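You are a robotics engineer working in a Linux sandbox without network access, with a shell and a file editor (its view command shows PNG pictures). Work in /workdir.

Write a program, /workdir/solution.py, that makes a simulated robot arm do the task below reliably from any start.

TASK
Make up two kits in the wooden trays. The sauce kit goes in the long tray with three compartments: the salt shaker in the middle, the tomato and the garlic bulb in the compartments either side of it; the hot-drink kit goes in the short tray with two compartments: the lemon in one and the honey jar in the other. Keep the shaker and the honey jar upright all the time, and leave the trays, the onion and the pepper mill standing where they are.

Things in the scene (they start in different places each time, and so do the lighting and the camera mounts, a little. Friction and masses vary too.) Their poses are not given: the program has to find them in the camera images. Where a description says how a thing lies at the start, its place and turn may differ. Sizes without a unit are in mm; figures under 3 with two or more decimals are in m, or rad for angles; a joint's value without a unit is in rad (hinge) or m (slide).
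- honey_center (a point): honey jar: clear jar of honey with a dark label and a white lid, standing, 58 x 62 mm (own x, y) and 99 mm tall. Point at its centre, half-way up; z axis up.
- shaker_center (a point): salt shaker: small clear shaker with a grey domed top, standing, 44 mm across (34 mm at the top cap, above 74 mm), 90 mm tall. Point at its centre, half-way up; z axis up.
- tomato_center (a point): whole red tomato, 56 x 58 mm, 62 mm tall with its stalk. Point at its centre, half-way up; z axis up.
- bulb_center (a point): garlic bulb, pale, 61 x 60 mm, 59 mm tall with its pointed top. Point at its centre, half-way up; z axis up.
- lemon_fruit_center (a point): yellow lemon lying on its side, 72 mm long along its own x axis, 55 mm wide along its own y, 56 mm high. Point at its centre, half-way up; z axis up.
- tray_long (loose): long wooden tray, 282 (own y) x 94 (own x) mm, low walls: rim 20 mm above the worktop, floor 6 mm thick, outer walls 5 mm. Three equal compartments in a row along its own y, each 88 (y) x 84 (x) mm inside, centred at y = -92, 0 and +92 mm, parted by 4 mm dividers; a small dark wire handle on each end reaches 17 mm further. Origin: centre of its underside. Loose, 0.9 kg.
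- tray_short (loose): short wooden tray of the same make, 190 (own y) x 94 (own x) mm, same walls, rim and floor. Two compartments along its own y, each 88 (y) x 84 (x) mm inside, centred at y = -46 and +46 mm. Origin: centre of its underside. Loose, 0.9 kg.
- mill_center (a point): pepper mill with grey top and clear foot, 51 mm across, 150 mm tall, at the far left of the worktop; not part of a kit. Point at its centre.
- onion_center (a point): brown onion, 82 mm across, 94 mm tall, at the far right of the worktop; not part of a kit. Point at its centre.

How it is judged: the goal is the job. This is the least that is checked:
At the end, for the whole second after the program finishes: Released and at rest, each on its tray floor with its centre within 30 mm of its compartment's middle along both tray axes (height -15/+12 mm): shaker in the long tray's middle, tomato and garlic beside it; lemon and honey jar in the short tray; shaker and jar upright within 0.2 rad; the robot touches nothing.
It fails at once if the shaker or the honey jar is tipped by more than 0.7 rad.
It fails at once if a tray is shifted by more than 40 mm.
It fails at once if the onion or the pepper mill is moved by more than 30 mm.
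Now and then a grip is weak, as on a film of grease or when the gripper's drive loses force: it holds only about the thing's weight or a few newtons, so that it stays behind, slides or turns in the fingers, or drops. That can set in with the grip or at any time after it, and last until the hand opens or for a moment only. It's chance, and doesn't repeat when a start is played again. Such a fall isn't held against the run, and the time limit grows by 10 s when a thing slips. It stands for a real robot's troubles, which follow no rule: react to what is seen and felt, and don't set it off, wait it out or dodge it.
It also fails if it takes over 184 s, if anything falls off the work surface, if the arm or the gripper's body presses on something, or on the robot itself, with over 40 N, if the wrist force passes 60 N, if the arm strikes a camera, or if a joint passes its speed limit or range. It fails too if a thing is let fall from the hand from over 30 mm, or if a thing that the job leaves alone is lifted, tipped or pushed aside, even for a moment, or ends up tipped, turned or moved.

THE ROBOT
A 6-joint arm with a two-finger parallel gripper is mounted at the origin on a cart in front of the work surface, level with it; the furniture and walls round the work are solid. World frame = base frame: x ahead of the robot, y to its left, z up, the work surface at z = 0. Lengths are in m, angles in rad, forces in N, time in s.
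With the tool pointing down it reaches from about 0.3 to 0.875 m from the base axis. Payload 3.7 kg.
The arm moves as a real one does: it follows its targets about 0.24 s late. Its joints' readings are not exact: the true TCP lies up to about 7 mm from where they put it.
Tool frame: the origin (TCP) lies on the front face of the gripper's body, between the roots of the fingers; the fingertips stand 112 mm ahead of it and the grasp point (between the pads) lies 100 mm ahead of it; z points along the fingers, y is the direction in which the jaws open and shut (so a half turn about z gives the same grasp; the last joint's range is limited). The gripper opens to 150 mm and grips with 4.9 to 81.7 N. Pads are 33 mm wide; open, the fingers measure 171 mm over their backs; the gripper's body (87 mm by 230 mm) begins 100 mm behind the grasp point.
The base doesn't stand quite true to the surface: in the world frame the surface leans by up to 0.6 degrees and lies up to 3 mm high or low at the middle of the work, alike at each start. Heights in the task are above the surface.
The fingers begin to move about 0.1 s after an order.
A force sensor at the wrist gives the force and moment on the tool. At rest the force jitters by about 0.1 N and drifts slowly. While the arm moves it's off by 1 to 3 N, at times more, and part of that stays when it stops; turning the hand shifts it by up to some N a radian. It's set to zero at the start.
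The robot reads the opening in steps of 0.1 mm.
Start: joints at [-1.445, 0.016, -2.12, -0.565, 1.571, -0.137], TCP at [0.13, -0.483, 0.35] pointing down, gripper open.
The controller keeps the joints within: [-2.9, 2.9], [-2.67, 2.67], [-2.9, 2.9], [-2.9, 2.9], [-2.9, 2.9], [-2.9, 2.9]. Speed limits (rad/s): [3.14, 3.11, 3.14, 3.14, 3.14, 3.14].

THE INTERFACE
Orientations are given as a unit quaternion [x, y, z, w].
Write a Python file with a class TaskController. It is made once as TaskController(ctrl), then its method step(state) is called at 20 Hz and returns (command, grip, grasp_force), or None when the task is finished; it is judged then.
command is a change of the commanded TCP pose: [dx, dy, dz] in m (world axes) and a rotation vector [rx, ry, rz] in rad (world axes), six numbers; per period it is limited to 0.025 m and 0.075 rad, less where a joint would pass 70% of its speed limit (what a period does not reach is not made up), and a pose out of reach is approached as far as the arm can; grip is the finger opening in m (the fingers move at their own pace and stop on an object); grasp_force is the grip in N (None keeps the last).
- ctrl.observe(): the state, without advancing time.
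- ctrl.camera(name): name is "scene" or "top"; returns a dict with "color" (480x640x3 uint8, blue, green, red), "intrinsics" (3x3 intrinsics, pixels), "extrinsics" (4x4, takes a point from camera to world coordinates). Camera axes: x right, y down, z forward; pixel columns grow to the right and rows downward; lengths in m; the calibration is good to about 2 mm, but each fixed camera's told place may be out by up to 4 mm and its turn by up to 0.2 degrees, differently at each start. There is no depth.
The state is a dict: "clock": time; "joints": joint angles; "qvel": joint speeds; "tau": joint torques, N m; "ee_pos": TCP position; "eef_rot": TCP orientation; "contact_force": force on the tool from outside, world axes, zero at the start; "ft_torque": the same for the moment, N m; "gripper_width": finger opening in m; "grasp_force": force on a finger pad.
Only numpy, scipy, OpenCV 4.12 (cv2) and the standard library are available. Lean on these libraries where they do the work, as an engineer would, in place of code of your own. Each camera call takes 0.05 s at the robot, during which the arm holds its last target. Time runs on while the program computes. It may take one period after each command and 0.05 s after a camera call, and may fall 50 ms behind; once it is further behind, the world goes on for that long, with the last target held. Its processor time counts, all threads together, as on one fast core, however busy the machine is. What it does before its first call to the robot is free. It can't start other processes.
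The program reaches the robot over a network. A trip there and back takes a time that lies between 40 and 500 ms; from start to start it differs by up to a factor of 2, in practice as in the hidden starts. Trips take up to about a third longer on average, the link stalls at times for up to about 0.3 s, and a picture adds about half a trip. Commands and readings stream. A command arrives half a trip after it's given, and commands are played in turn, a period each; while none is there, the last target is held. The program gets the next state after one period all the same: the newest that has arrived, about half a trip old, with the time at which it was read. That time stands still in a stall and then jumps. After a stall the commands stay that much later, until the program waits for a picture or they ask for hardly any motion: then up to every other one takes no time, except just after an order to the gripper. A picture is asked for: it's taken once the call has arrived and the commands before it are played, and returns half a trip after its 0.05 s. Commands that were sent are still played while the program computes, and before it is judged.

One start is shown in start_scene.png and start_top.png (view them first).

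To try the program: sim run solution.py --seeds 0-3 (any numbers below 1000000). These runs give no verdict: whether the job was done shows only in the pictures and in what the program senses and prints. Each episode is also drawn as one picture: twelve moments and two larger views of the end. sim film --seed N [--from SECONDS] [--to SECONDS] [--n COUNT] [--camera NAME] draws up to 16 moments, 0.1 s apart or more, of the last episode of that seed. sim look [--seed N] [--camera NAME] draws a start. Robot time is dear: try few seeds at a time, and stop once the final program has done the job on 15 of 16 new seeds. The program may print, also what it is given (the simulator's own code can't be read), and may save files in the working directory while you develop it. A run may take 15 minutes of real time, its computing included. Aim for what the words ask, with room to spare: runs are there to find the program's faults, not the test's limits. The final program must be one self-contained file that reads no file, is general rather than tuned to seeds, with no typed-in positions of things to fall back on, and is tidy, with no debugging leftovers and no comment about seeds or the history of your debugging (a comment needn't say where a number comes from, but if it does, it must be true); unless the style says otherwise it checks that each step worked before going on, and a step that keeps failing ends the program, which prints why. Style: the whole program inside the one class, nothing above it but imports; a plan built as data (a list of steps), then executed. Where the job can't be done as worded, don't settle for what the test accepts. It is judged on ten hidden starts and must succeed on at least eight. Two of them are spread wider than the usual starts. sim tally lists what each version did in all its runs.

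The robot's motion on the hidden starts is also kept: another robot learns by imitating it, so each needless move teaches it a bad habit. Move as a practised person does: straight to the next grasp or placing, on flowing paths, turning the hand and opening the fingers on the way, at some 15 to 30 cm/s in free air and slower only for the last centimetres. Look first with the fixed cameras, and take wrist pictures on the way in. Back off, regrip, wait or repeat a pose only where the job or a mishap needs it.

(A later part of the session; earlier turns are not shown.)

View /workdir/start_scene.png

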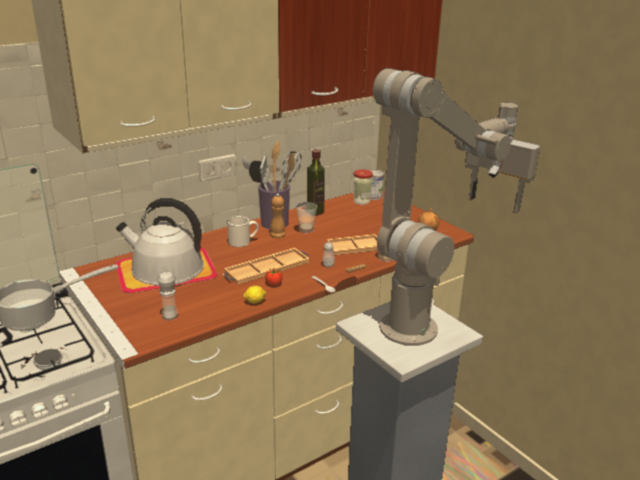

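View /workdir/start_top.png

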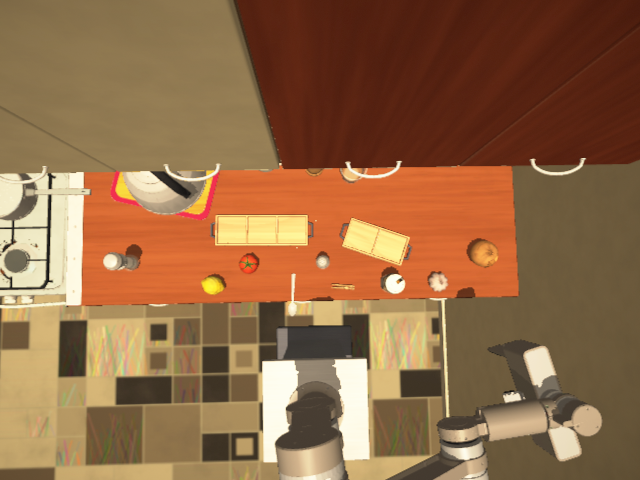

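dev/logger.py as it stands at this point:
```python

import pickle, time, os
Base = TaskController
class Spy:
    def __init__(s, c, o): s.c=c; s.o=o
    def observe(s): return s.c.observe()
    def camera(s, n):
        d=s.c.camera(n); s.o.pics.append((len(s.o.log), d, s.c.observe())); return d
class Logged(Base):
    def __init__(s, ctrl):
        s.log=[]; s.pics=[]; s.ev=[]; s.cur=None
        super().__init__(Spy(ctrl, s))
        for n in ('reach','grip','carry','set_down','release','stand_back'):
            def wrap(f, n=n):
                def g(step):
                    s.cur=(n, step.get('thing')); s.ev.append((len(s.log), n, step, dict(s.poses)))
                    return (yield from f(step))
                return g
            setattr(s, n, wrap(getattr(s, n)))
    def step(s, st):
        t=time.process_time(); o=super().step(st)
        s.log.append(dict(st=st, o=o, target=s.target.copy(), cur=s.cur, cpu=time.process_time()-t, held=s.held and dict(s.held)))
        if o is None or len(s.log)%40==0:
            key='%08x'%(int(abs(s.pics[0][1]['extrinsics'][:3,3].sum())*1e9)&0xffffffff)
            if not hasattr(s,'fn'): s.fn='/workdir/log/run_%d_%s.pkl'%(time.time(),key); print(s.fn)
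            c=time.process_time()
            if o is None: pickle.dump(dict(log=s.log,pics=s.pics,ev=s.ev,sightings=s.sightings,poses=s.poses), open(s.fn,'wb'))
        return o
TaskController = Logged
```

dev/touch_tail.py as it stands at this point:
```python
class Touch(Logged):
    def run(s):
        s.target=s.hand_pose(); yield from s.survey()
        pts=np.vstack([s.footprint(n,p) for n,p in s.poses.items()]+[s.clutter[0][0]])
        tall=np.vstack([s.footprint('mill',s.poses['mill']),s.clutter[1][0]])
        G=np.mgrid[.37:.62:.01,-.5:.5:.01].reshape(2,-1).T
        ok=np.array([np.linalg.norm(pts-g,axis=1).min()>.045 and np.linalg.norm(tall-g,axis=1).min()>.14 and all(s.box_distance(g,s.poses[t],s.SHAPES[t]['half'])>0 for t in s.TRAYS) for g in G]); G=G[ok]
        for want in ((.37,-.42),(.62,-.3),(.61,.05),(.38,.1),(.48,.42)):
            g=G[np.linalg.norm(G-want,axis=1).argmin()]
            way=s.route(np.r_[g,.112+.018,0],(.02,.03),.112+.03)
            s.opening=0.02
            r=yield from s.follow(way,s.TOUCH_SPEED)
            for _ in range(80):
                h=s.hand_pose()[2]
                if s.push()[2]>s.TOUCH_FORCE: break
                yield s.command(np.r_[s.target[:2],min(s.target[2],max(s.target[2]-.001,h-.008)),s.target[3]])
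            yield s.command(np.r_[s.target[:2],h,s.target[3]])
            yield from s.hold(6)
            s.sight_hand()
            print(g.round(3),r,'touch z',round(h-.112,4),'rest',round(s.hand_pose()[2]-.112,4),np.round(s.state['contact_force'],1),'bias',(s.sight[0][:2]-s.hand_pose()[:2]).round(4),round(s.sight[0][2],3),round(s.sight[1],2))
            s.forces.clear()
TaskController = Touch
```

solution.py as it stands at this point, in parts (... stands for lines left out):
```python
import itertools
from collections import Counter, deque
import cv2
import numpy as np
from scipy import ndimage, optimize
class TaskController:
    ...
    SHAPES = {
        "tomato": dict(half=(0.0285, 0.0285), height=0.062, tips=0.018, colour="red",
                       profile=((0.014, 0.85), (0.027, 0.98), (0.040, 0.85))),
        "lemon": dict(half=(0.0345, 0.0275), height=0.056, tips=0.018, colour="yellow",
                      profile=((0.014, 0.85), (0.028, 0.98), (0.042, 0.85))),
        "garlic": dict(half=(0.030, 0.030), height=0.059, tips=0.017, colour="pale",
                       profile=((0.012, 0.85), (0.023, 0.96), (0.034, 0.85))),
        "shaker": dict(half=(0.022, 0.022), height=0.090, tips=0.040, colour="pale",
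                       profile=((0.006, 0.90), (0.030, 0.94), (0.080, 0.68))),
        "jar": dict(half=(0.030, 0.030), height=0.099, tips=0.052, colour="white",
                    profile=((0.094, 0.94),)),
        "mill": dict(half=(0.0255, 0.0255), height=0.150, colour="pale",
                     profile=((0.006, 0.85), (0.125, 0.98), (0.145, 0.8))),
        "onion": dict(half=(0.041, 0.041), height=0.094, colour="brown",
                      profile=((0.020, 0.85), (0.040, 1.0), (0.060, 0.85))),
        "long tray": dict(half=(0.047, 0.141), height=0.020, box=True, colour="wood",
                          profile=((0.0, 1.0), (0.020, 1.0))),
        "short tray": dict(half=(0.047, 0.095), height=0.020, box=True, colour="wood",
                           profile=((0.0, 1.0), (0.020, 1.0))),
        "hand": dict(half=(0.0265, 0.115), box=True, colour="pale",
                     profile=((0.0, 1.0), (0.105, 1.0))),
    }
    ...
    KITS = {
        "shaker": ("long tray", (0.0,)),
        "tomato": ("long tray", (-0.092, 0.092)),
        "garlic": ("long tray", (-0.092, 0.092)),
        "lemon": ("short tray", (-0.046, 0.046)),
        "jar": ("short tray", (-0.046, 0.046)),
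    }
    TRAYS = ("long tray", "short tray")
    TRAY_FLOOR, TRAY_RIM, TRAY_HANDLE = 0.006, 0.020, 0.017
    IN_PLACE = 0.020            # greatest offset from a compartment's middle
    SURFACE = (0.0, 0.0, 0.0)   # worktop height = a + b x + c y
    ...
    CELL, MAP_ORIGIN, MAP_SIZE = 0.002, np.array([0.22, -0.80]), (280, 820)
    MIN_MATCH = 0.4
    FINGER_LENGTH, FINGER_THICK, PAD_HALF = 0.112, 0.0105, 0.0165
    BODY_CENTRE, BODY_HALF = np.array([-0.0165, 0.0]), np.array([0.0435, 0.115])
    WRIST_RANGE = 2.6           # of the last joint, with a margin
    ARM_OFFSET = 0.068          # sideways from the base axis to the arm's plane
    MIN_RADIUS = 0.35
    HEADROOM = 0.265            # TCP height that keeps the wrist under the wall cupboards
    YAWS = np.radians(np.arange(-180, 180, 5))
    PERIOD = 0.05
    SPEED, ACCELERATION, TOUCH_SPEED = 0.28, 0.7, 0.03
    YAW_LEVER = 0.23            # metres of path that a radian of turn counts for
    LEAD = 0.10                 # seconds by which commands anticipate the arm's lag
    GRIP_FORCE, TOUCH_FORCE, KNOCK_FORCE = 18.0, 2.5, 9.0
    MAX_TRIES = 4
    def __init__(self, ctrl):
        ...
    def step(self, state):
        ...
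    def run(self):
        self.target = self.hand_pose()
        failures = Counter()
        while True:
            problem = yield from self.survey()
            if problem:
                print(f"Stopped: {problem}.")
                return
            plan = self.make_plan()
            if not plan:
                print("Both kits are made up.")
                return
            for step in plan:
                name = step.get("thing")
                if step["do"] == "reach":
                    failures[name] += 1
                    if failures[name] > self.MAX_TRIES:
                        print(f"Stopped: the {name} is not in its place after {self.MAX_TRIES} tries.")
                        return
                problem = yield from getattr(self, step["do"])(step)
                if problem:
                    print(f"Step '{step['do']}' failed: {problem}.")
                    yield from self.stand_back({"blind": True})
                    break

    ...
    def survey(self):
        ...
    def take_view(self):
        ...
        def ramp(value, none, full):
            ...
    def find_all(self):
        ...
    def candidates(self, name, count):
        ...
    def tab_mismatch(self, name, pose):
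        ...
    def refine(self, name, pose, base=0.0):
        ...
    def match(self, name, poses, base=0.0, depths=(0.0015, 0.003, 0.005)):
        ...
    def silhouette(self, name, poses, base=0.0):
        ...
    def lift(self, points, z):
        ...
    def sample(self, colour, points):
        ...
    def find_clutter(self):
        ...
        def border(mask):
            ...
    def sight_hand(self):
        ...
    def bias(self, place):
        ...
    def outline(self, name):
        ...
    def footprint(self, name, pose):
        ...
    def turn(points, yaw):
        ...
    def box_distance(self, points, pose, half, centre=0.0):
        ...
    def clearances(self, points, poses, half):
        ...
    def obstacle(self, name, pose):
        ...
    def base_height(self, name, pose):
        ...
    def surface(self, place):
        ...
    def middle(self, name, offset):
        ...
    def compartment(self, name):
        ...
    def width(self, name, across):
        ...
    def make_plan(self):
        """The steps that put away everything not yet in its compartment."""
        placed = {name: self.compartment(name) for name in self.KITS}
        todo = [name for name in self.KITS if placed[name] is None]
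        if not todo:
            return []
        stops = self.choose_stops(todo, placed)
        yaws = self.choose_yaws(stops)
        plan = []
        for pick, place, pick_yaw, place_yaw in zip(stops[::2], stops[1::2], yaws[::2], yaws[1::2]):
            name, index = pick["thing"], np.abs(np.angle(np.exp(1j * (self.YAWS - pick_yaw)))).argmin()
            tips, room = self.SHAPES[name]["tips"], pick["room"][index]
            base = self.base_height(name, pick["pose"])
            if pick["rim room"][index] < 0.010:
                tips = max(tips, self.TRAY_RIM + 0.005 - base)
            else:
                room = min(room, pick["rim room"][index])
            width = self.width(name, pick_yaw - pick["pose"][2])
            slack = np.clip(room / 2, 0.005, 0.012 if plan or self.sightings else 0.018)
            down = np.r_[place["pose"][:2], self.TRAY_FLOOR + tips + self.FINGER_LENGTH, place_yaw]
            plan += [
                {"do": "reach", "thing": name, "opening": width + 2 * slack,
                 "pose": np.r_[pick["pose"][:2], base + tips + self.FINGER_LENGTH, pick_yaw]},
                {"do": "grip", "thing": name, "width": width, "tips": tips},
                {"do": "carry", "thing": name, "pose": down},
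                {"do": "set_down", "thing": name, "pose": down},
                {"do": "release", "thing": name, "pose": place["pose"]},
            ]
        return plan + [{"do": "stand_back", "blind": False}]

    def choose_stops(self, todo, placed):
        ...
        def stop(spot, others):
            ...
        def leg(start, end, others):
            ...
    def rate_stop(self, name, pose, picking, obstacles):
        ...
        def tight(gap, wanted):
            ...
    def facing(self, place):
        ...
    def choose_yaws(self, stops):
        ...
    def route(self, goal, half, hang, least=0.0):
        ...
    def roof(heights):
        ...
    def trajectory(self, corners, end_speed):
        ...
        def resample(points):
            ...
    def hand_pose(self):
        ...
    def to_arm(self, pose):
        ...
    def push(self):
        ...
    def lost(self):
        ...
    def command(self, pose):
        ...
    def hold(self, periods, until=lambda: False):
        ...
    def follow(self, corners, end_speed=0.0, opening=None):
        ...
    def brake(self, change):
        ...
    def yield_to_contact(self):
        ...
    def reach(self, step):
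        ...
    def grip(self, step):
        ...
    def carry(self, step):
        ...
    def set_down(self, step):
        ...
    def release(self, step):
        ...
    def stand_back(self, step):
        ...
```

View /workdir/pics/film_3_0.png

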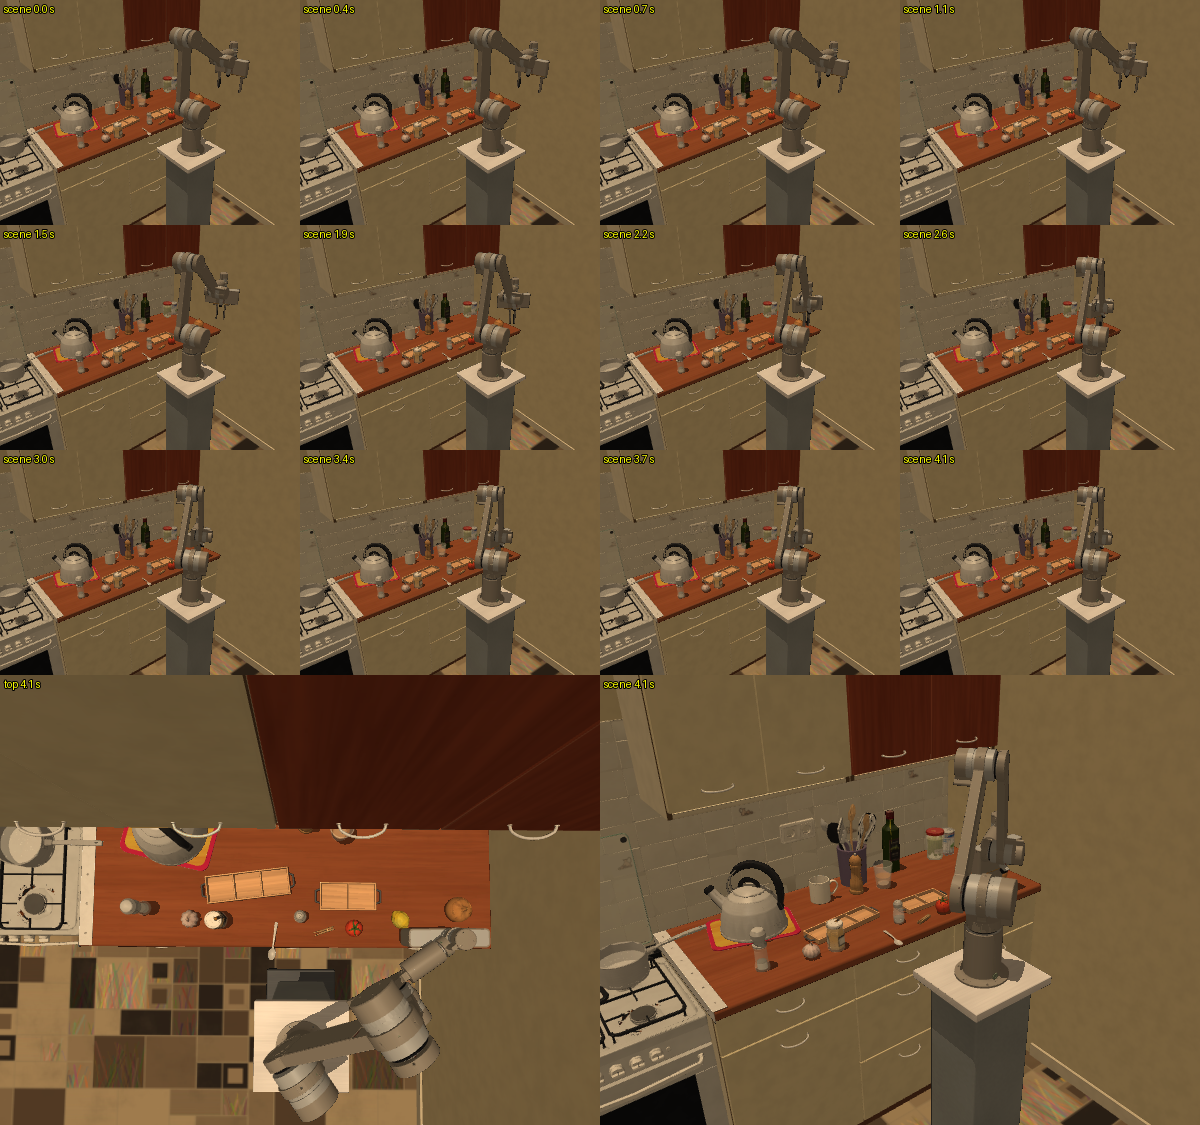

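```bash
cd /workdir; cat > dev/logger.py <<'E'

import pickle, time, os
Base = TaskController
class Spy:
    def __init__(s, c, o): s.c=c; s.o=o
    def observe(s): return s.c.observe()
    def camera(s, n):
        d=s.c.camera(n); s.o.put('pic',(s.o.n, d, s.c.observe())); return d
class Logged(Base):
    def __init__(s, ctrl):
        s.n=0; s.cur=None
        fn='/workdir/log/run_%d_%s.pkl'%(time.time(),os.urandom(2).hex()); print(fn); s.f=open(fn,'wb')
        super().__init__(Spy(ctrl, s))
        for n in ('reach','grip','carry','set_down','release','stand_back'):
            def wrap(f, n=n):
                def g(step):
                    s.cur=(n, step.get('thing')); s.put('ev',(s.n, n, step, dict(s.poses)))
                    return (yield from f(step))
                return g
            setattr(s, n, wrap(getattr(s, n)))
    def put(s,k,v): pickle.dump((k,v),s.f); s.f.flush()
    def step(s, st):
        t=time.process_time(); o=super().step(st); s.n+=1
        s.put('log',dict(st=st, o=o, target=s.target.copy(), cur=s.cur, cpu=time.process_time()-t, held=s.held and dict(s.held), nsight=len(s.sightings)))
        if o is None: s.put('end',(s.sightings,s.poses))
        return o
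TaskController = Logged
E
cat > dev/rd.py <<'E'
import pickle,glob,sys,numpy as np
np.set_printoptions(precision=4,suppress=True,linewidth=220)
def rd(fn):
    D=dict(log=[],pic=[],ev=[],end=[]); f=open(fn,'rb')
    while True:
        try: k,v=pickle.load(f)
        except Exception: break
        D[k].append(v)
    return D
def last(n=1): return sorted(glob.glob('/workdir/log/run_*.pkl'))[-n:]
def dump(D,a,b):
    for i,l in enumerate(D['log']):
        s=l['st']
        if a<=s['clock']<=b: print(i,'%.2f'%s['clock'],l['cur'],l['target'],np.array(s['ee_pos']),np.round(s['contact_force'],1),np.round(s['ft_torque'],2),'w%.4f'%s['gripper_width'],'g%.1f'%s['grasp_force'],l['o'] and round(l['o'][1],3))
E
sed -i 's/max(s.target\[2\]-.001,h-.008)/max(s.target[2]-.0003,h-.002)/; s/np.r_\[g,.112+.018,0\]/np.r_[g,.112+.012,0]/; s/s.follow(way,s.TOUCH_SPEED)/s.follow(way)/; s/range(80)/range(160)/; s/((.37,-.42),(.62,-.3),(.61,.05),(.38,.1),(.48,.42))/((.37,-.42),(.61,-.05),(.38,.1),(.48,.42))/' dev/touch_tail.py
cat solution.py dev/logger.py dev/touch_tail.py > dev/touch.py; sim run dev/touch.py --seeds 0; cd dev; python3 -c "
from rd import *
D=rd(last()[0]); dump(D,0,7.5)"
```

```text
seed 0: ran (23.15 s, 0.41 s of it while the program computed)
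  peaks (forces smoothed over 0.04 s; joint_speed as a share of its limit): {'wrist_N': 21.5, 'joint_speed': 0.27}
  printed:
    /workdir/dev/touch.py:589: RuntimeWarning: Mean of empty slice.
      return forces[-2:].mean(0) - np.median(forces[:8], axis=0)
    numpy/_core/_methods.py:144: RuntimeWarning: invalid value encountered in scalar divide
      ret = ret.dtype.type(ret / rcount)
    numpy/_core/fromnumeric.py:3860: RuntimeWarning: Mean of empty slice.
      return _methods._mean(a, axis=axis, dtype=dtype,
    /workdir/log/run_1799216949_d20e.pkl
    [ 0.37 -0.42] None touch z 0.0014 rest 0.0013 [-3.1  2.3  8. ] bias [0.0033 0.0005] 0.009 0.53
    [0.45 0.13] None touch z 0.0025 rest 0.0025 [-0.3 -0.4  4.5] bias [0.0016 0.0037] 0.008 0.53
    [0.38 0.15] None touch z 0.0027 rest 0.0027 [ 1.1 -0.1  2.3] bias [0.001  0.0041] -0.0 0.63
    [0.44 0.21] None touch z 0.003 rest 0.0031 [-0.8 -0.6  5.3] bias [0.0019 0.0044] 0.004 0.48
seed 0 drawn, picture: /workdir/pics/film_4_0.png
1 run
0 0.00 None [ 0.1326 -0.4821  0.3481 -1.2935] [ 0.1299 -0.4828  0.3502] [0. 0. 0.] [-0. -0.  0.] w0.1500 g0.0 0.02
1 0.60 None [ 0.1354 -0.4813  0.3459 -1.278 ] [ 0.1299 -0.4828  0.3502] [-0.  -0.1  0. ] [0.   0.01 0.  ] w0.1500 g0.0 0.02
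2 0.65 None [ 0.1399 -0.4802  0.3424 -1.2537] [ 0.1299 -0.4828  0.3502] [-0.  -0.   0.1] [-0.01  0.01  0.  ] w0.1500 g0.0 0.02
3 0.70 None [ 0.1451 -0.4788  0.3383 -1.2251] [ 0.1299 -0.4828  0.3502] [-0.1 -0.1  0. ] [ 0.   -0.   -0.01] w0.1500 g0.0 0.02
4 0.75 None [ 0.1513 -0.4772  0.3334 -1.1915] [ 0.1299 -0.4828  0.3502] [-0.3 -0.1  0.2] [-0.    0.02 -0.02] w0.1497 g0.0 0.02
5 0.80 None [ 0.1584 -0.4753  0.3278 -1.1527] [ 0.1303 -0.4829  0.3504] [-0.7  0.2  0.2] [ 0.01  0.04 -0.01] w0.1451 g0.0 0.02
6 0.85 None [ 0.1665 -0.4732  0.3215 -1.1087] [ 0.1315 -0.4829  0.3501] [-0.4 -0.5  0.7] [-0.    0.04 -0.01] w0.1377 g0.0 0.02
7 0.90 None [ 0.1751 -0.4709  0.3148 -1.0617] [ 0.1336 -0.4825  0.3488] [-0.9 -0.3  0.3] [-0.01  0.04  0.  ] w0.1294 g0.0 0.02
8 0.95 None [ 0.1833 -0.4688  0.3083 -1.0169] [ 0.1366 -0.4817  0.3463] [-1.  -0.7  0.1] [-0.01  0.05 -0.01] w0.1208 g0.0 0.02
9 1.00 None [ 0.191  -0.4668  0.3023 -0.9751] [ 0.1406 -0.4806  0.343 ] [-0.6  0.1 -0.2] [ 0.    0.05 -0.01] w0.1119 g0.0 0.02
10 1.05 None [ 0.1987 -0.4648  0.2963 -0.9332] [ 0.1455 -0.4792  0.3389] [-0.7  0.1  0.3] [ 0.01  0.04 -0.  ] w0.1031 g0.0 0.02
11 1.10 None [ 0.2064 -0.4628  0.2902 -0.8914] [ 0.1513 -0.4778  0.3342] [-0.6  0.  -0. ] [0.   0.05 0.  ] w0.0942 g0.0 0.02
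12 1.15 None [ 0.214  -0.4608  0.2842 -0.8496] [ 0.1578 -0.4761  0.329 ] [-0.1 -0.   0.2] [-0.01  0.04 -0.  ] w0.0855 g0.0 0.02
13 1.20 None [ 0.2217 -0.4588  0.2782 -0.8077] [ 0.1649 -0.4744  0.3234] [ 0.3  0.8 -0.3] [-0.    0.02 -0.  ] w0.0766 g0.0 0.02
14 1.25 None [ 0.2294 -0.4567  0.2722 -0.7659] [ 0.1723 -0.4724  0.3175] [-0.7 -0.   0.2] [-0.01  0.01  0.  ] w0.0677 g0.0 0.02
15 1.30 None [ 0.2371 -0.4547  0.2662 -0.7241] [ 0.1798 -0.4705  0.3115] [-1.5 -0.  -0.2] [ 0.01  0.02 -0.  ] w0.0589 g0.0 0.02
16 1.35 None [ 0.2448 -0.4527  0.2602 -0.6822] [ 0.1874 -0.4685  0.3055] [-0.9  0.7 -1.2] [-0.    0.03  0.  ] w0.0500 g0.0 0.02
17 1.40 None [ 0.2524 -0.4507  0.2541 -0.6404] [ 0.1951 -0.4665  0.2995] [-0.5  1.4 -0.4] [0.02 0.03 0.01] w0.0411 g0.0 0.02
18 1.45 None [ 0.2601 -0.4487  0.2481 -0.5986] [ 0.2027 -0.4645  0.2935] [-0.6 -0.9 -0.2] [-0.    0.01  0.  ] w0.0324 g0.0 0.02
19 1.50 None [ 0.2678 -0.4467  0.2421 -0.5568] [ 0.2104 -0.4625  0.2875] [-0.2  1.1 -0.1] [0.02 0.01 0.02] w0.0246 g0.0 0.02
20 1.55 None [ 0.2755 -0.4447  0.2361 -0.5149] [ 0.2181 -0.4605  0.2815] [-0.6  0.7  0.1] [0.01 0.01 0.01] w0.0217 g0.0 0.02
21 1.60 None [ 0.2832 -0.4427  0.2301 -0.4731] [ 0.2257 -0.4585  0.2755] [-0.4  1.   0.1] [ 0.01  0.01 -0.  ] w0.0206 g0.0 0.02
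22 1.65 None [ 0.2908 -0.4407  0.224  -0.4313] [ 0.2334 -0.4565  0.2695] [-0.2  0.9  0.5] [ 0. -0. -0.] w0.0202 g0.0 0.02
23 1.70 None [ 0.2985 -0.4387  0.218  -0.3894] [ 0.2411 -0.4545  0.2635] [-0.7  0.  -0.1] [ 0.01  0.01 -0.  ] w0.0200 g0.0 0.02
24 1.75 None [ 0.3062 -0.4367  0.212  -0.3476] [ 0.2487 -0.4525  0.2575] [-0.7  0.8 -0.5] [0.01 0.01 0.01] w0.0200 g0.0 0.02
25 1.80 None [ 0.3139 -0.4347  0.206  -0.3058] [ 0.2564 -0.4505  0.2515] [-1.2  0.3 -0.3] [-0.    0.01 -0.  ] w0.0200 g0.0 0.02
26 1.85 None [ 0.3215 -0.4327  0.2    -0.2639] [ 0.2641 -0.4484  0.2455] [ 0.  -0.2 -0.4] [0.   0.01 0.  ] w0.0200 g0.0 0.02
27 1.90 None [ 0.3292 -0.4307  0.194  -0.2221] [ 0.2718 -0.4464  0.2395] [-0.2 -0.4 -0. ] [-0.01  0.01  0.  ] w0.0200 g0.0 0.02
28 1.95 None [ 0.3369 -0.4286  0.1879 -0.1803] [ 0.2794 -0.4444  0.2335] [ 0.5  0.1 -0.6] [0.03 0.   0.  ] w0.0200 g0.0 0.02
29 2.00 None [ 0.3446 -0.4266  0.1819 -0.1385] [ 0.2871 -0.4423  0.2274] [-0.7 -0.3  0.1] [0.   0.02 0.01] w0.0200 g0.0 0.02
30 2.05 None [ 0.3522 -0.4246  0.1758 -0.0967] [ 0.2946 -0.4399  0.2211] [0.4 0.  0.1] [0.01 0.   0.  ] w0.0200 g0.0 0.02
31 2.10 None [ 0.3597 -0.4227  0.1696 -0.0561] [ 0.3021 -0.4377  0.2149] [-1.1  0.   0.5] [0.01 0.03 0.01] w0.0200 g0.0 0.02
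32 2.15 None [ 0.3659 -0.4211  0.1631 -0.0225] [ 0.3098 -0.4356  0.2088] [-1.4  0.6 -0.5] [0.03 0.02 0.01] w0.0200 g0.0 0.02
33 2.20 None [ 0.3696 -0.4201  0.1562 -0.0021] [ 0.3174 -0.4336  0.2028] [-2.  -0.2  0. ] [0.02 0.04 0.01] w0.0200 g0.0 0.02
34 2.25 None [ 0.3713 -0.4197  0.1484  0.0069] [ 0.3251 -0.4316  0.1969] [-0.5 -0.2  0.7] [0.01 0.02 0.01] w0.0200 g0.0 0.02
35 2.30 None [ 0.3713 -0.4197  0.1409  0.0071] [ 0.3328 -0.4296  0.1909] [-0.9  0.8  0.6] [0.01 0.02 0.01] w0.0200 g0.0 0.02
36 2.35 None [ 0.3707 -0.4198  0.1352  0.0038] [ 0.3403 -0.4277  0.1848] [-0.6 -0.2 -0.4] [-0.    0.    0.01] w0.0200 g0.0 0.02
37 2.40 None [ 0.3703 -0.4199  0.1311  0.0015] [ 0.3476 -0.4258  0.1787] [-0.5 -0.1 -0.7] [ 0.03 -0.01 -0.  ] w0.0200 g0.0 0.02
38 2.45 None [ 0.3701 -0.42    0.128   0.0005] [ 0.3541 -0.4241  0.1724] [-0.5  0.7 -0.2] [ 0.02 -0.04  0.02] w0.0200 g0.0 0.02
39 2.50 None [ 0.37   -0.42    0.1255  0.0003] [ 0.3594 -0.4227  0.1658] [-0.5 -0.1 -0.2] [ 0.   -0.05  0.  ] w0.0200 g0.0 0.02
40 2.55 None [ 0.3701 -0.42    0.1234  0.0003] [ 0.3634 -0.4216  0.1589] [-0.1 -0.2 -0. ] [ 0.01 -0.05  0.  ] w0.0200 g0.0 0.02
41 2.60 None [ 0.3701 -0.42    0.1224  0.0003] [ 0.3659 -0.4207  0.152 ] [-0.6 -0.7 -0.4] [ 0.01 -0.04  0.01] w0.0200 g0.0 0.02
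42 2.65 None [ 0.3701 -0.42    0.1224  0.0003] [ 0.3675 -0.4201  0.1455] [-0.2 -0.1 -0.4] [ 0.01 -0.02  0.  ] w0.0200 g0.0 0.02
43 2.70 None [ 0.37  -0.42   0.124  0.   ] [ 0.3685 -0.4198  0.14  ] [-0.7  0.3 -1.1] [ 0.   -0.    0.02] w0.0200 g0.0 0.02
44 2.75 None [ 0.37  -0.42   0.124  0.   ] [ 0.3692 -0.4198  0.1355] [-0.5  0.2 -0.9] [ 0.02 -0.01  0.01] w0.0200 g0.0 0.02
45 2.80 None [ 0.37  -0.42   0.124  0.   ] [ 0.3696 -0.4199  0.1319] [-0.3 -0.3 -0.8] [ 0. -0.  0.] w0.0200 g0.0 0.02
46 2.85 None [ 0.37  -0.42   0.124  0.   ] [ 0.3697 -0.42    0.1291] [-0.7 -0.8 -0.2] [0.   0.   0.01] w0.0200 g0.0 0.02
47 2.90 None [ 0.37  -0.42   0.124  0.   ] [ 0.3698 -0.42    0.127 ] [-0.4 -0.4 -0.3] [0.01 0.01 0.01] w0.0200 g0.0 0.02
48 2.95 None [ 0.37   -0.42    0.1239  0.    ] [ 0.3698 -0.42    0.1259] [-0.5 -0.  -0.2] [0.03 0.   0.  ] w0.0200 g0.0 0.02
49 3.00 None [ 0.37   -0.42    0.1236  0.    ] [ 0.3698 -0.4201  0.1255] [-0.7 -0.4 -0.2] [0.03 0.01 0.01] w0.0200 g0.0 0.02
50 3.05 None [ 0.37   -0.42    0.1234  0.    ] [ 0.3699 -0.4202  0.1254] [-0.4 -0.1 -0.1] [0.01 0.01 0.  ] w0.0200 g0.0 0.02
51 3.10 None [ 0.37   -0.42    0.1234  0.    ] [ 0.37   -0.4203  0.1254] [-0.3  0.1 -0.1] [ 0.02 -0.01  0.01] w0.0200 g0.0 0.02
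52 3.15 None [ 0.37   -0.42    0.1234  0.    ] [ 0.37   -0.4204  0.1254] [-0.4 -0.2 -0.4] [-0.    0.01  0.01] w0.0200 g0.0 0.02
53 3.20 None [ 0.37   -0.42    0.1232  0.    ] [ 0.3701 -0.4204  0.1252] [-0.5 -0.3 -0.1] [ 0.   -0.    0.01] w0.0200 g0.0 0.02
54 3.25 None [ 0.37  -0.42   0.123  0.   ] [ 0.3701 -0.4203  0.125 ] [-0.4 -0.3  0.1] [ 0.01  0.   -0.  ] w0.0200 g0.0 0.02
55 3.30 None [ 0.37   -0.42    0.1227  0.    ] [ 0.3701 -0.4203  0.1247] [-0.6 -0.2 -0.1] [0.   0.   0.01] w0.0200 g0.0 0.02
56 3.35 None [ 0.37   -0.42    0.1224  0.    ] [ 0.3701 -0.4202  0.1244] [-0.7 -0.4  0.2] [0.01 0.01 0.01] w0.0200 g0.0 0.02
57 3.40 None [ 0.37   -0.42    0.1222  0.    ] [ 0.37   -0.4201  0.1242] [-0.8 -0.3  0.1] [0.01 0.02 0.  ] w0.0200 g0.0 0.02
58 3.45 None [ 0.37  -0.42   0.122  0.   ] [ 0.37   -0.4201  0.124 ] [-0.9 -0.2  0. ] [0.   0.02 0.  ] w0.0200 g0.0 0.02
59 3.50 None [ 0.37   -0.42    0.1218  0.    ] [ 0.37   -0.4201  0.1238] [-0.9  0.   0. ] [0.02 0.02 0.  ] w0.0200 g0.0 0.02
60 3.55 None [ 0.37   -0.42    0.1216  0.    ] [ 0.37   -0.4201  0.1236] [-0.9 -0.2  0. ] [0.02 0.02 0.02] w0.0200 g0.0 0.02
61 3.60 None [ 0.37   -0.42    0.1214  0.    ] [ 0.37   -0.4201  0.1234] [-1.1 -0.  -0.2] [0.02 0.02 0.01] w0.0200 g0.0 0.02
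62 3.65 None [ 0.37   -0.42    0.1212  0.    ] [ 0.37   -0.4201  0.1232] [-1.  -0.1 -0.2] [0.01 0.01 0.  ] w0.0200 g0.0 0.02
63 3.70 None [ 0.37   -0.42    0.1209  0.    ] [ 0.37   -0.4201  0.1229] [-1.  -0.1 -0.1] [ 0.01  0.01 -0.  ] w0.0200 g0.0 0.02
64 3.75 None [ 0.37   -0.42    0.1207  0.    ] [ 0.37   -0.4201  0.1227] [-0.9 -0.1 -0.4] [ 0.01  0.02 -0.  ] w0.0200 g0.0 0.02
65 3.80 None [ 0.37   -0.42    0.1204  0.    ] [ 0.37   -0.42    0.1224] [-0.8 -0.3 -0.2] [0.01 0.01 0.01] w0.0200 g0.0 0.02
66 3.85 None [ 0.37   -0.42    0.1202  0.    ] [ 0.37   -0.4201  0.1222] [-0.9 -0.3 -0. ] [0.01 0.02 0.01] w0.0200 g0.0 0.02
67 3.90 None [ 0.37 -0.42  0.12  0.  ] [ 0.37   -0.4201  0.122 ] [-0.8 -0.5 -0.2] [0.01 0.02 0.01] w0.0200 g0.0 0.02
68 3.95 None [ 0.37   -0.42    0.1198  0.    ] [ 0.37   -0.4201  0.1218] [-0.9 -0.1 -0.1] [0.02 0.01 0.01] w0.0200 g0.0 0.02
69 4.00 None [ 0.37   -0.42    0.1196  0.    ] [ 0.37   -0.4201  0.1216] [-1.2  0.  -0.1] [0.01 0.02 0.01] w0.0200 g0.0 0.02
70 4.05 None [ 0.37   -0.42    0.1193  0.    ] [ 0.37   -0.4201  0.1213] [-0.9 -0.1 -0.1] [0.01 0.02 0.02] w0.0200 g0.0 0.02
71 4.10 None [ 0.37   -0.42    0.1191  0.    ] [ 0.37   -0.4201  0.1211] [-0.9 -0.2 -0. ] [0.01 0.02 0.02] w0.0200 g0.0 0.02
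72 4.15 None [ 0.37   -0.42    0.1189  0.    ] [ 0.37   -0.4201  0.1209] [-1.   0.1  0.1] [0.01 0.01 0.01] w0.0200 g0.0 0.02
73 4.20 None [ 0.37   -0.42    0.1187  0.    ] [ 0.37   -0.4201  0.1207] [-0.8  0.   0.1] [0.01 0.01 0.01] w0.0200 g0.0 0.02
74 4.25 None [ 0.37   -0.42    0.1184  0.    ] [ 0.37   -0.42    0.1204] [-0.6 -0.1  0.1] [ 0.01  0.   -0.  ] w0.0200 g0.0 0.02
75 4.30 None [ 0.37   -0.42    0.1182  0.    ] [ 0.37   -0.4201  0.1202] [-0.6 -0.1 -0. ] [ 0.01  0.02 -0.  ] w0.0200 g0.0 0.02
76 4.35 None [ 0.37  -0.42   0.118  0.   ] [ 0.37 -0.42  0.12] [-0.8 -0.3 -0.3] [0.01 0.02 0.01] w0.0200 g0.0 0.02
77 4.40 None [ 0.37   -0.42    0.1178  0.    ] [ 0.37   -0.4201  0.1198] [-1.1 -0.1 -0.2] [0.   0.01 0.01] w0.0200 g0.0 0.02
78 4.45 None [ 0.37   -0.42    0.1175  0.    ] [ 0.37   -0.4201  0.1195] [-0.7 -0.  -0.4] [0.   0.01 0.01] w0.0200 g0.0 0.02
79 4.50 None [ 0.37   -0.42    0.1173  0.    ] [ 0.37   -0.4201  0.1193] [-0.6 -0.2 -0.1] [0.   0.02 0.01] w0.0200 g0.0 0.02
80 4.55 None [ 0.37   -0.42    0.1171  0.    ] [ 0.37   -0.4201  0.1191] [-0.6 -0.  -0. ] [0.   0.01 0.  ] w0.0200 g0.0 0.02
81 4.60 None [ 0.37   -0.42    0.1169  0.    ] [ 0.37   -0.42    0.1189] [-0.7 -0.1 -0. ] [0.01 0.01 0.  ] w0.0200 g0.0 0.02
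82 4.65 None [ 0.37   -0.42    0.1167  0.    ] [ 0.37   -0.4201  0.1187] [-0.8 -0.1 -0.1] [0.   0.03 0.01] w0.0200 g0.0 0.02
83 4.70 None [ 0.37   -0.42    0.1164  0.    ] [ 0.37   -0.4201  0.1184] [-1.  -0.1  0.1] [0.02 0.01 0.  ] w0.0200 g0.0 0.02
84 4.75 None [ 0.37   -0.42    0.1162  0.    ] [ 0.37   -0.4201  0.1182] [-0.9 -0.4  0.2] [0.   0.02 0.01] w0.0200 g0.0 0.02
85 4.80 None [ 0.37  -0.42   0.116  0.   ] [ 0.37   -0.4201  0.118 ] [-0.9 -0.2 -0.2] [0.01 0.02 0.01] w0.0200 g0.0 0.02
86 4.85 None [ 0.37   -0.42    0.1157  0.    ] [ 0.37   -0.4201  0.1177] [-0.8 -0.5 -0.2] [ 0.01 -0.   -0.  ] w0.0200 g0.0 0.02
87 4.90 None [ 0.37   -0.42    0.1155  0.    ] [ 0.37   -0.4201  0.1175] [-0.8 -0.2 -0.1] [0.   0.02 0.01] w0.0200 g0.0 0.02
88 4.95 None [ 0.37   -0.42    0.1153  0.    ] [ 0.37   -0.42    0.1173] [-0.8 -0.  -0.2] [ 0.01  0.02 -0.  ] w0.0200 g0.0 0.02
89 5.00 None [ 0.37   -0.42    0.1151  0.    ] [ 0.37   -0.4201  0.1171] [-0.9 -0.2 -0.1] [0.   0.02 0.01] w0.0200 g0.0 0.02
90 5.05 None [ 0.37   -0.42    0.1149  0.    ] [ 0.37   -0.4201  0.1169] [-1.  -0.3 -0. ] [0.01 0.02 0.02] w0.0200 g0.0 0.02
91 5.10 None [ 0.37   -0.42    0.1146  0.    ] [ 0.37   -0.4201  0.1166] [-1.  -0.3 -0.2] [0.01 0.02 0.01] w0.0200 g0.0 0.02
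92 5.15 None [ 0.37   -0.42    0.1144  0.    ] [ 0.37   -0.4201  0.1164] [-1.2 -0.3 -0.2] [0.01 0.02 0.01] w0.0200 g0.0 0.02
93 5.20 None [ 0.37   -0.42    0.1142  0.    ] [ 0.37   -0.42    0.1162] [-1.1 -0.5 -0.1] [0.   0.01 0.01] w0.0200 g0.0 0.02
94 5.25 None [ 0.37  -0.42   0.114  0.   ] [ 0.37   -0.4201  0.116 ] [-1.1 -0.8  0.1] [0.01 0.02 0.01] w0.0200 g0.0 0.02
95 5.30 None [ 0.37   -0.42    0.1137  0.    ] [ 0.37   -0.4201  0.1157] [-0.7 -0.3 -0.1] [0.01 0.01 0.01] w0.0200 g0.0 0.02
96 5.35 None [ 0.37   -0.42    0.1135  0.    ] [ 0.37   -0.4201  0.1155] [-0.8 -0.1  0.3] [-0.    0.01 -0.  ] w0.0200 g0.0 0.02
97 5.40 None [ 0.37   -0.42    0.1133  0.    ] [ 0.37   -0.4201  0.1153] [-1.  -0.  -0.2] [0.01 0.01 0.01] w0.0200 g0.0 0.02
98 5.45 None [ 0.37   -0.42    0.1131  0.    ] [ 0.37   -0.4201  0.1151] [-0.9 -0.3  0.2] [0.   0.01 0.01] w0.0200 g0.0 0.02
99 5.50 None [ 0.37   -0.42    0.1128  0.    ] [ 0.37   -0.4201  0.1148] [-1.  -0.4 -0.1] [0.   0.   0.01] w0.0200 g0.0 0.02
100 5.55 None [ 0.37   -0.42    0.1126  0.    ] [ 0.37   -0.4201  0.1146] [-0.7 -0.3  0.3] [0.02 0.01 0.01] w0.0200 g0.0 0.02
101 5.60 None [ 0.37   -0.42    0.1124  0.    ] [ 0.37   -0.4201  0.1144] [-1.  -0.4 -0. ] [0.02 0.02 0.  ] w0.0200 g0.0 0.02
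102 5.65 None [ 0.37   -0.42    0.1121  0.    ] [ 0.37   -0.42    0.1141] [-1.  -0.2  0.1] [0.02 0.01 0.01] w0.0200 g0.0 0.02
103 5.70 None [ 0.37   -0.42    0.1119  0.    ] [ 0.37   -0.42    0.1139] [-0.9 -0.3 -0. ] [0.   0.02 0.  ] w0.0200 g0.0 0.02
104 5.75 None [ 0.37   -0.42    0.1117  0.    ] [ 0.37   -0.4201  0.1137] [-0.6 -0.4  0. ] [0.   0.01 0.  ] w0.0200 g0.0 0.02
105 5.80 None [ 0.37   -0.42    0.1115  0.    ] [ 0.37   -0.4201  0.1135] [-0.7 -0.2 -0.1] [0.01 0.01 0.02] w0.0200 g0.0 0.02
106 5.85 None [ 0.37   -0.42    0.1134  0.    ] [ 0.37   -0.4201  0.1134] [-4.1  4.6  8.4] [ 1.09  0.85 -0.05] w0.0200 g4.3 0.02
107 5.90 None [ 0.37   -0.42    0.1134  0.    ] [ 0.37   -0.42    0.1133] [-4.7  5.2 10.3] [ 1.25  0.99 -0.07] w0.0200 g5.1 0.02
108 5.95 None [ 0.37   -0.42    0.1134  0.    ] [ 0.37   -0.42    0.1133] [-6.   7.3 13.9] [ 1.75  1.37 -0.08] w0.0200 g7.0 0.02
109 6.00 None [ 0.37   -0.42    0.1134  0.    ] [ 0.37   -0.42    0.1133] [-7.5  9.4 17.9] [ 2.23  1.79 -0.11] w0.0200 g8.9 0.02
110 6.05 None [ 0.37   -0.42    0.1134  0.    ] [ 0.37   -0.42    0.1133] [-7.3  8.4 17.2] [ 2.03  1.68 -0.1 ] w0.0200 g8.6 0.02
111 6.10 None [ 0.37   -0.42    0.1134  0.    ] [ 0.37   -0.42    0.1133] [-7.2  8.5 17.1] [ 2.01  1.66 -0.1 ] w0.0200 g8.5 0.02
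112 6.15 None [ 0.37   -0.42    0.1134  0.    ] [ 0.37   -0.42    0.1133] [-7.1  8.3 16.9] [ 2.01  1.67 -0.11] w0.0200 g8.5 0.02
113 6.20 None [ 0.37   -0.4199  0.1182  0.    ] [ 0.37   -0.42    0.1133] [-6.5  7.4 13.9] [ 1.78  1.49 -0.09] w0.0200 g6.9 0.02
114 6.44 None [ 0.37   -0.4199  0.1234  0.    ] [ 0.37   -0.42    0.1133] [-2.8  2.1  7.3] [ 0.46  0.51 -0.04] w0.0200 g3.7 0.02
115 6.49 None [ 0.37   -0.4197  0.1315  0.    ] [ 0.37   -0.42    0.1134] [-2.4  1.7  6.9] [ 0.39  0.45 -0.03] w0.0200 g3.5 0.02
116 6.54 None [ 0.3701 -0.4193  0.1411  0.    ] [ 0.37   -0.4199  0.1134] [-2.3  1.4  6.8] [ 0.32  0.4  -0.03] w0.0200 g3.4 0.02
117 6.59 None [ 0.3703 -0.4181  0.1523  0.    ] [ 0.3699 -0.4199  0.1134] [-0.1 -1.2  1. ] [-0.24 -0.13 -0.  ] w0.0200 g0.6 0.02
118 6.64 None [ 0.3707 -0.4149  0.1649  0.    ] [ 0.3697 -0.4195  0.1136] [-0.6 -0.1 -0.6] [0.03 0.01 0.  ] w0.0200 g0.0 0.02
119 6.69 None [ 0.3717 -0.4086  0.1768  0.    ] [ 0.3694 -0.4191  0.1152] [-0.   0.  -0.9] [ 0.01  0.01 -0.  ] w0.0200 g0.0 0.02
120 6.74 None [ 0.3731 -0.399   0.1865  0.    ] [ 0.3693 -0.4189  0.1186] [-1.1 -0.2 -0.9] [0.02 0.02 0.01] w0.0200 g0.0 0.02
121 6.79 None [ 0.3749 -0.3864  0.1954  0.    ] [ 0.3693 -0.4189  0.1241] [-1.  -0.5 -1.2] [0.   0.03 0.  ] w0.0200 g0.0 0.02
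122 6.84 None [ 0.3768 -0.373   0.2017  0.    ] [ 0.3696 -0.4187  0.1314] [-0.5 -0.8 -0.6] [-0.02  0.02  0.  ] w0.0200 g0.0 0.02
123 6.89 None [ 0.3787 -0.3599  0.2042  0.    ] [ 0.3699 -0.4178  0.1401] [-0.9 -1.1  0.4] [-0.04  0.03  0.01] w0.0200 g0.0 0.02
124 6.94 None [ 0.3809 -0.3452  0.2049  0.    ] [ 0.3706 -0.416   0.1502] [-1.  -1.  -0.1] [-0.09  0.03  0.01] w0.0200 g0.0 0.02
125 6.99 None [ 0.3831 -0.3302  0.205   0.    ] [ 0.3718 -0.4126  0.1611] [-0.5 -1.7  0.2] [-0.11  0.01  0.01] w0.0200 g0.0 0.02
126 7.04 None [ 0.3851 -0.3163  0.2053  0.    ] [ 0.373  -0.4067  0.1716] [-1.  -1.8  0.9] [-0.09  0.04  0.02] w0.0200 g0.0 0.02
127 7.09 None [ 0.3871 -0.3025  0.2064  0.    ] [ 0.3745 -0.3986  0.1813] [-1.4 -0.6  1.2] [-0.07  0.03  0.01] w0.0200 g0.0 0.02
128 7.14 None [ 0.3891 -0.2888  0.2077  0.    ] [ 0.3762 -0.3887  0.1893] [-1.1 -0.5  2. ] [-0.06  0.03  0.01] w0.0200 g0.0 0.02
129 7.19 None [ 0.3911 -0.2751  0.2092  0.    ] [ 0.3781 -0.3773  0.1954] [-0.9 -0.5  1.6] [-0.03  0.02  0.  ] w0.0200 g0.0 0.02
130 7.24 None [ 0.3931 -0.2614  0.2106  0.    ] [ 0.38   -0.3647  0.1996] [-0.4 -0.2 -0.3] [-0.02 -0.    0.01] w0.0200 g0.0 0.02
131 7.29 None [ 0.3951 -0.2477  0.212   0.    ] [ 0.3819 -0.3513  0.2021] [-1.5 -0.9 -0. ] [-0.03  0.04  0.02] w0.0200 g0.0 0.02
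132 7.34 None [ 0.3971 -0.234   0.2134  0.    ] [ 0.3836 -0.3375  0.2035] [ 0.4 -0.8  0.1] [0.01 0.03 0.  ] w0.0200 g0.0 0.02
133 7.39 None [ 0.3991 -0.2203  0.2148  0.    ] [ 0.3855 -0.3237  0.2048] [-1.2  0.2  1.3] [0.02 0.02 0.  ] w0.0200 g0.0 0.02
134 7.44 None [ 0.401  -0.2066  0.2162  0.    ] [ 0.3875 -0.3099  0.2062] [-1.4  0.8 -0.5] [ 0.    0.01 -0.  ] w0.0200 g0.0 0.02
135 7.49 None [ 0.403  -0.1928  0.2176  0.    ] [ 0.3895 -0.2963  0.2076] [-1.   0.3  0.9] [0.02 0.02 0.01] w0.0200 g0.0 0.02
```

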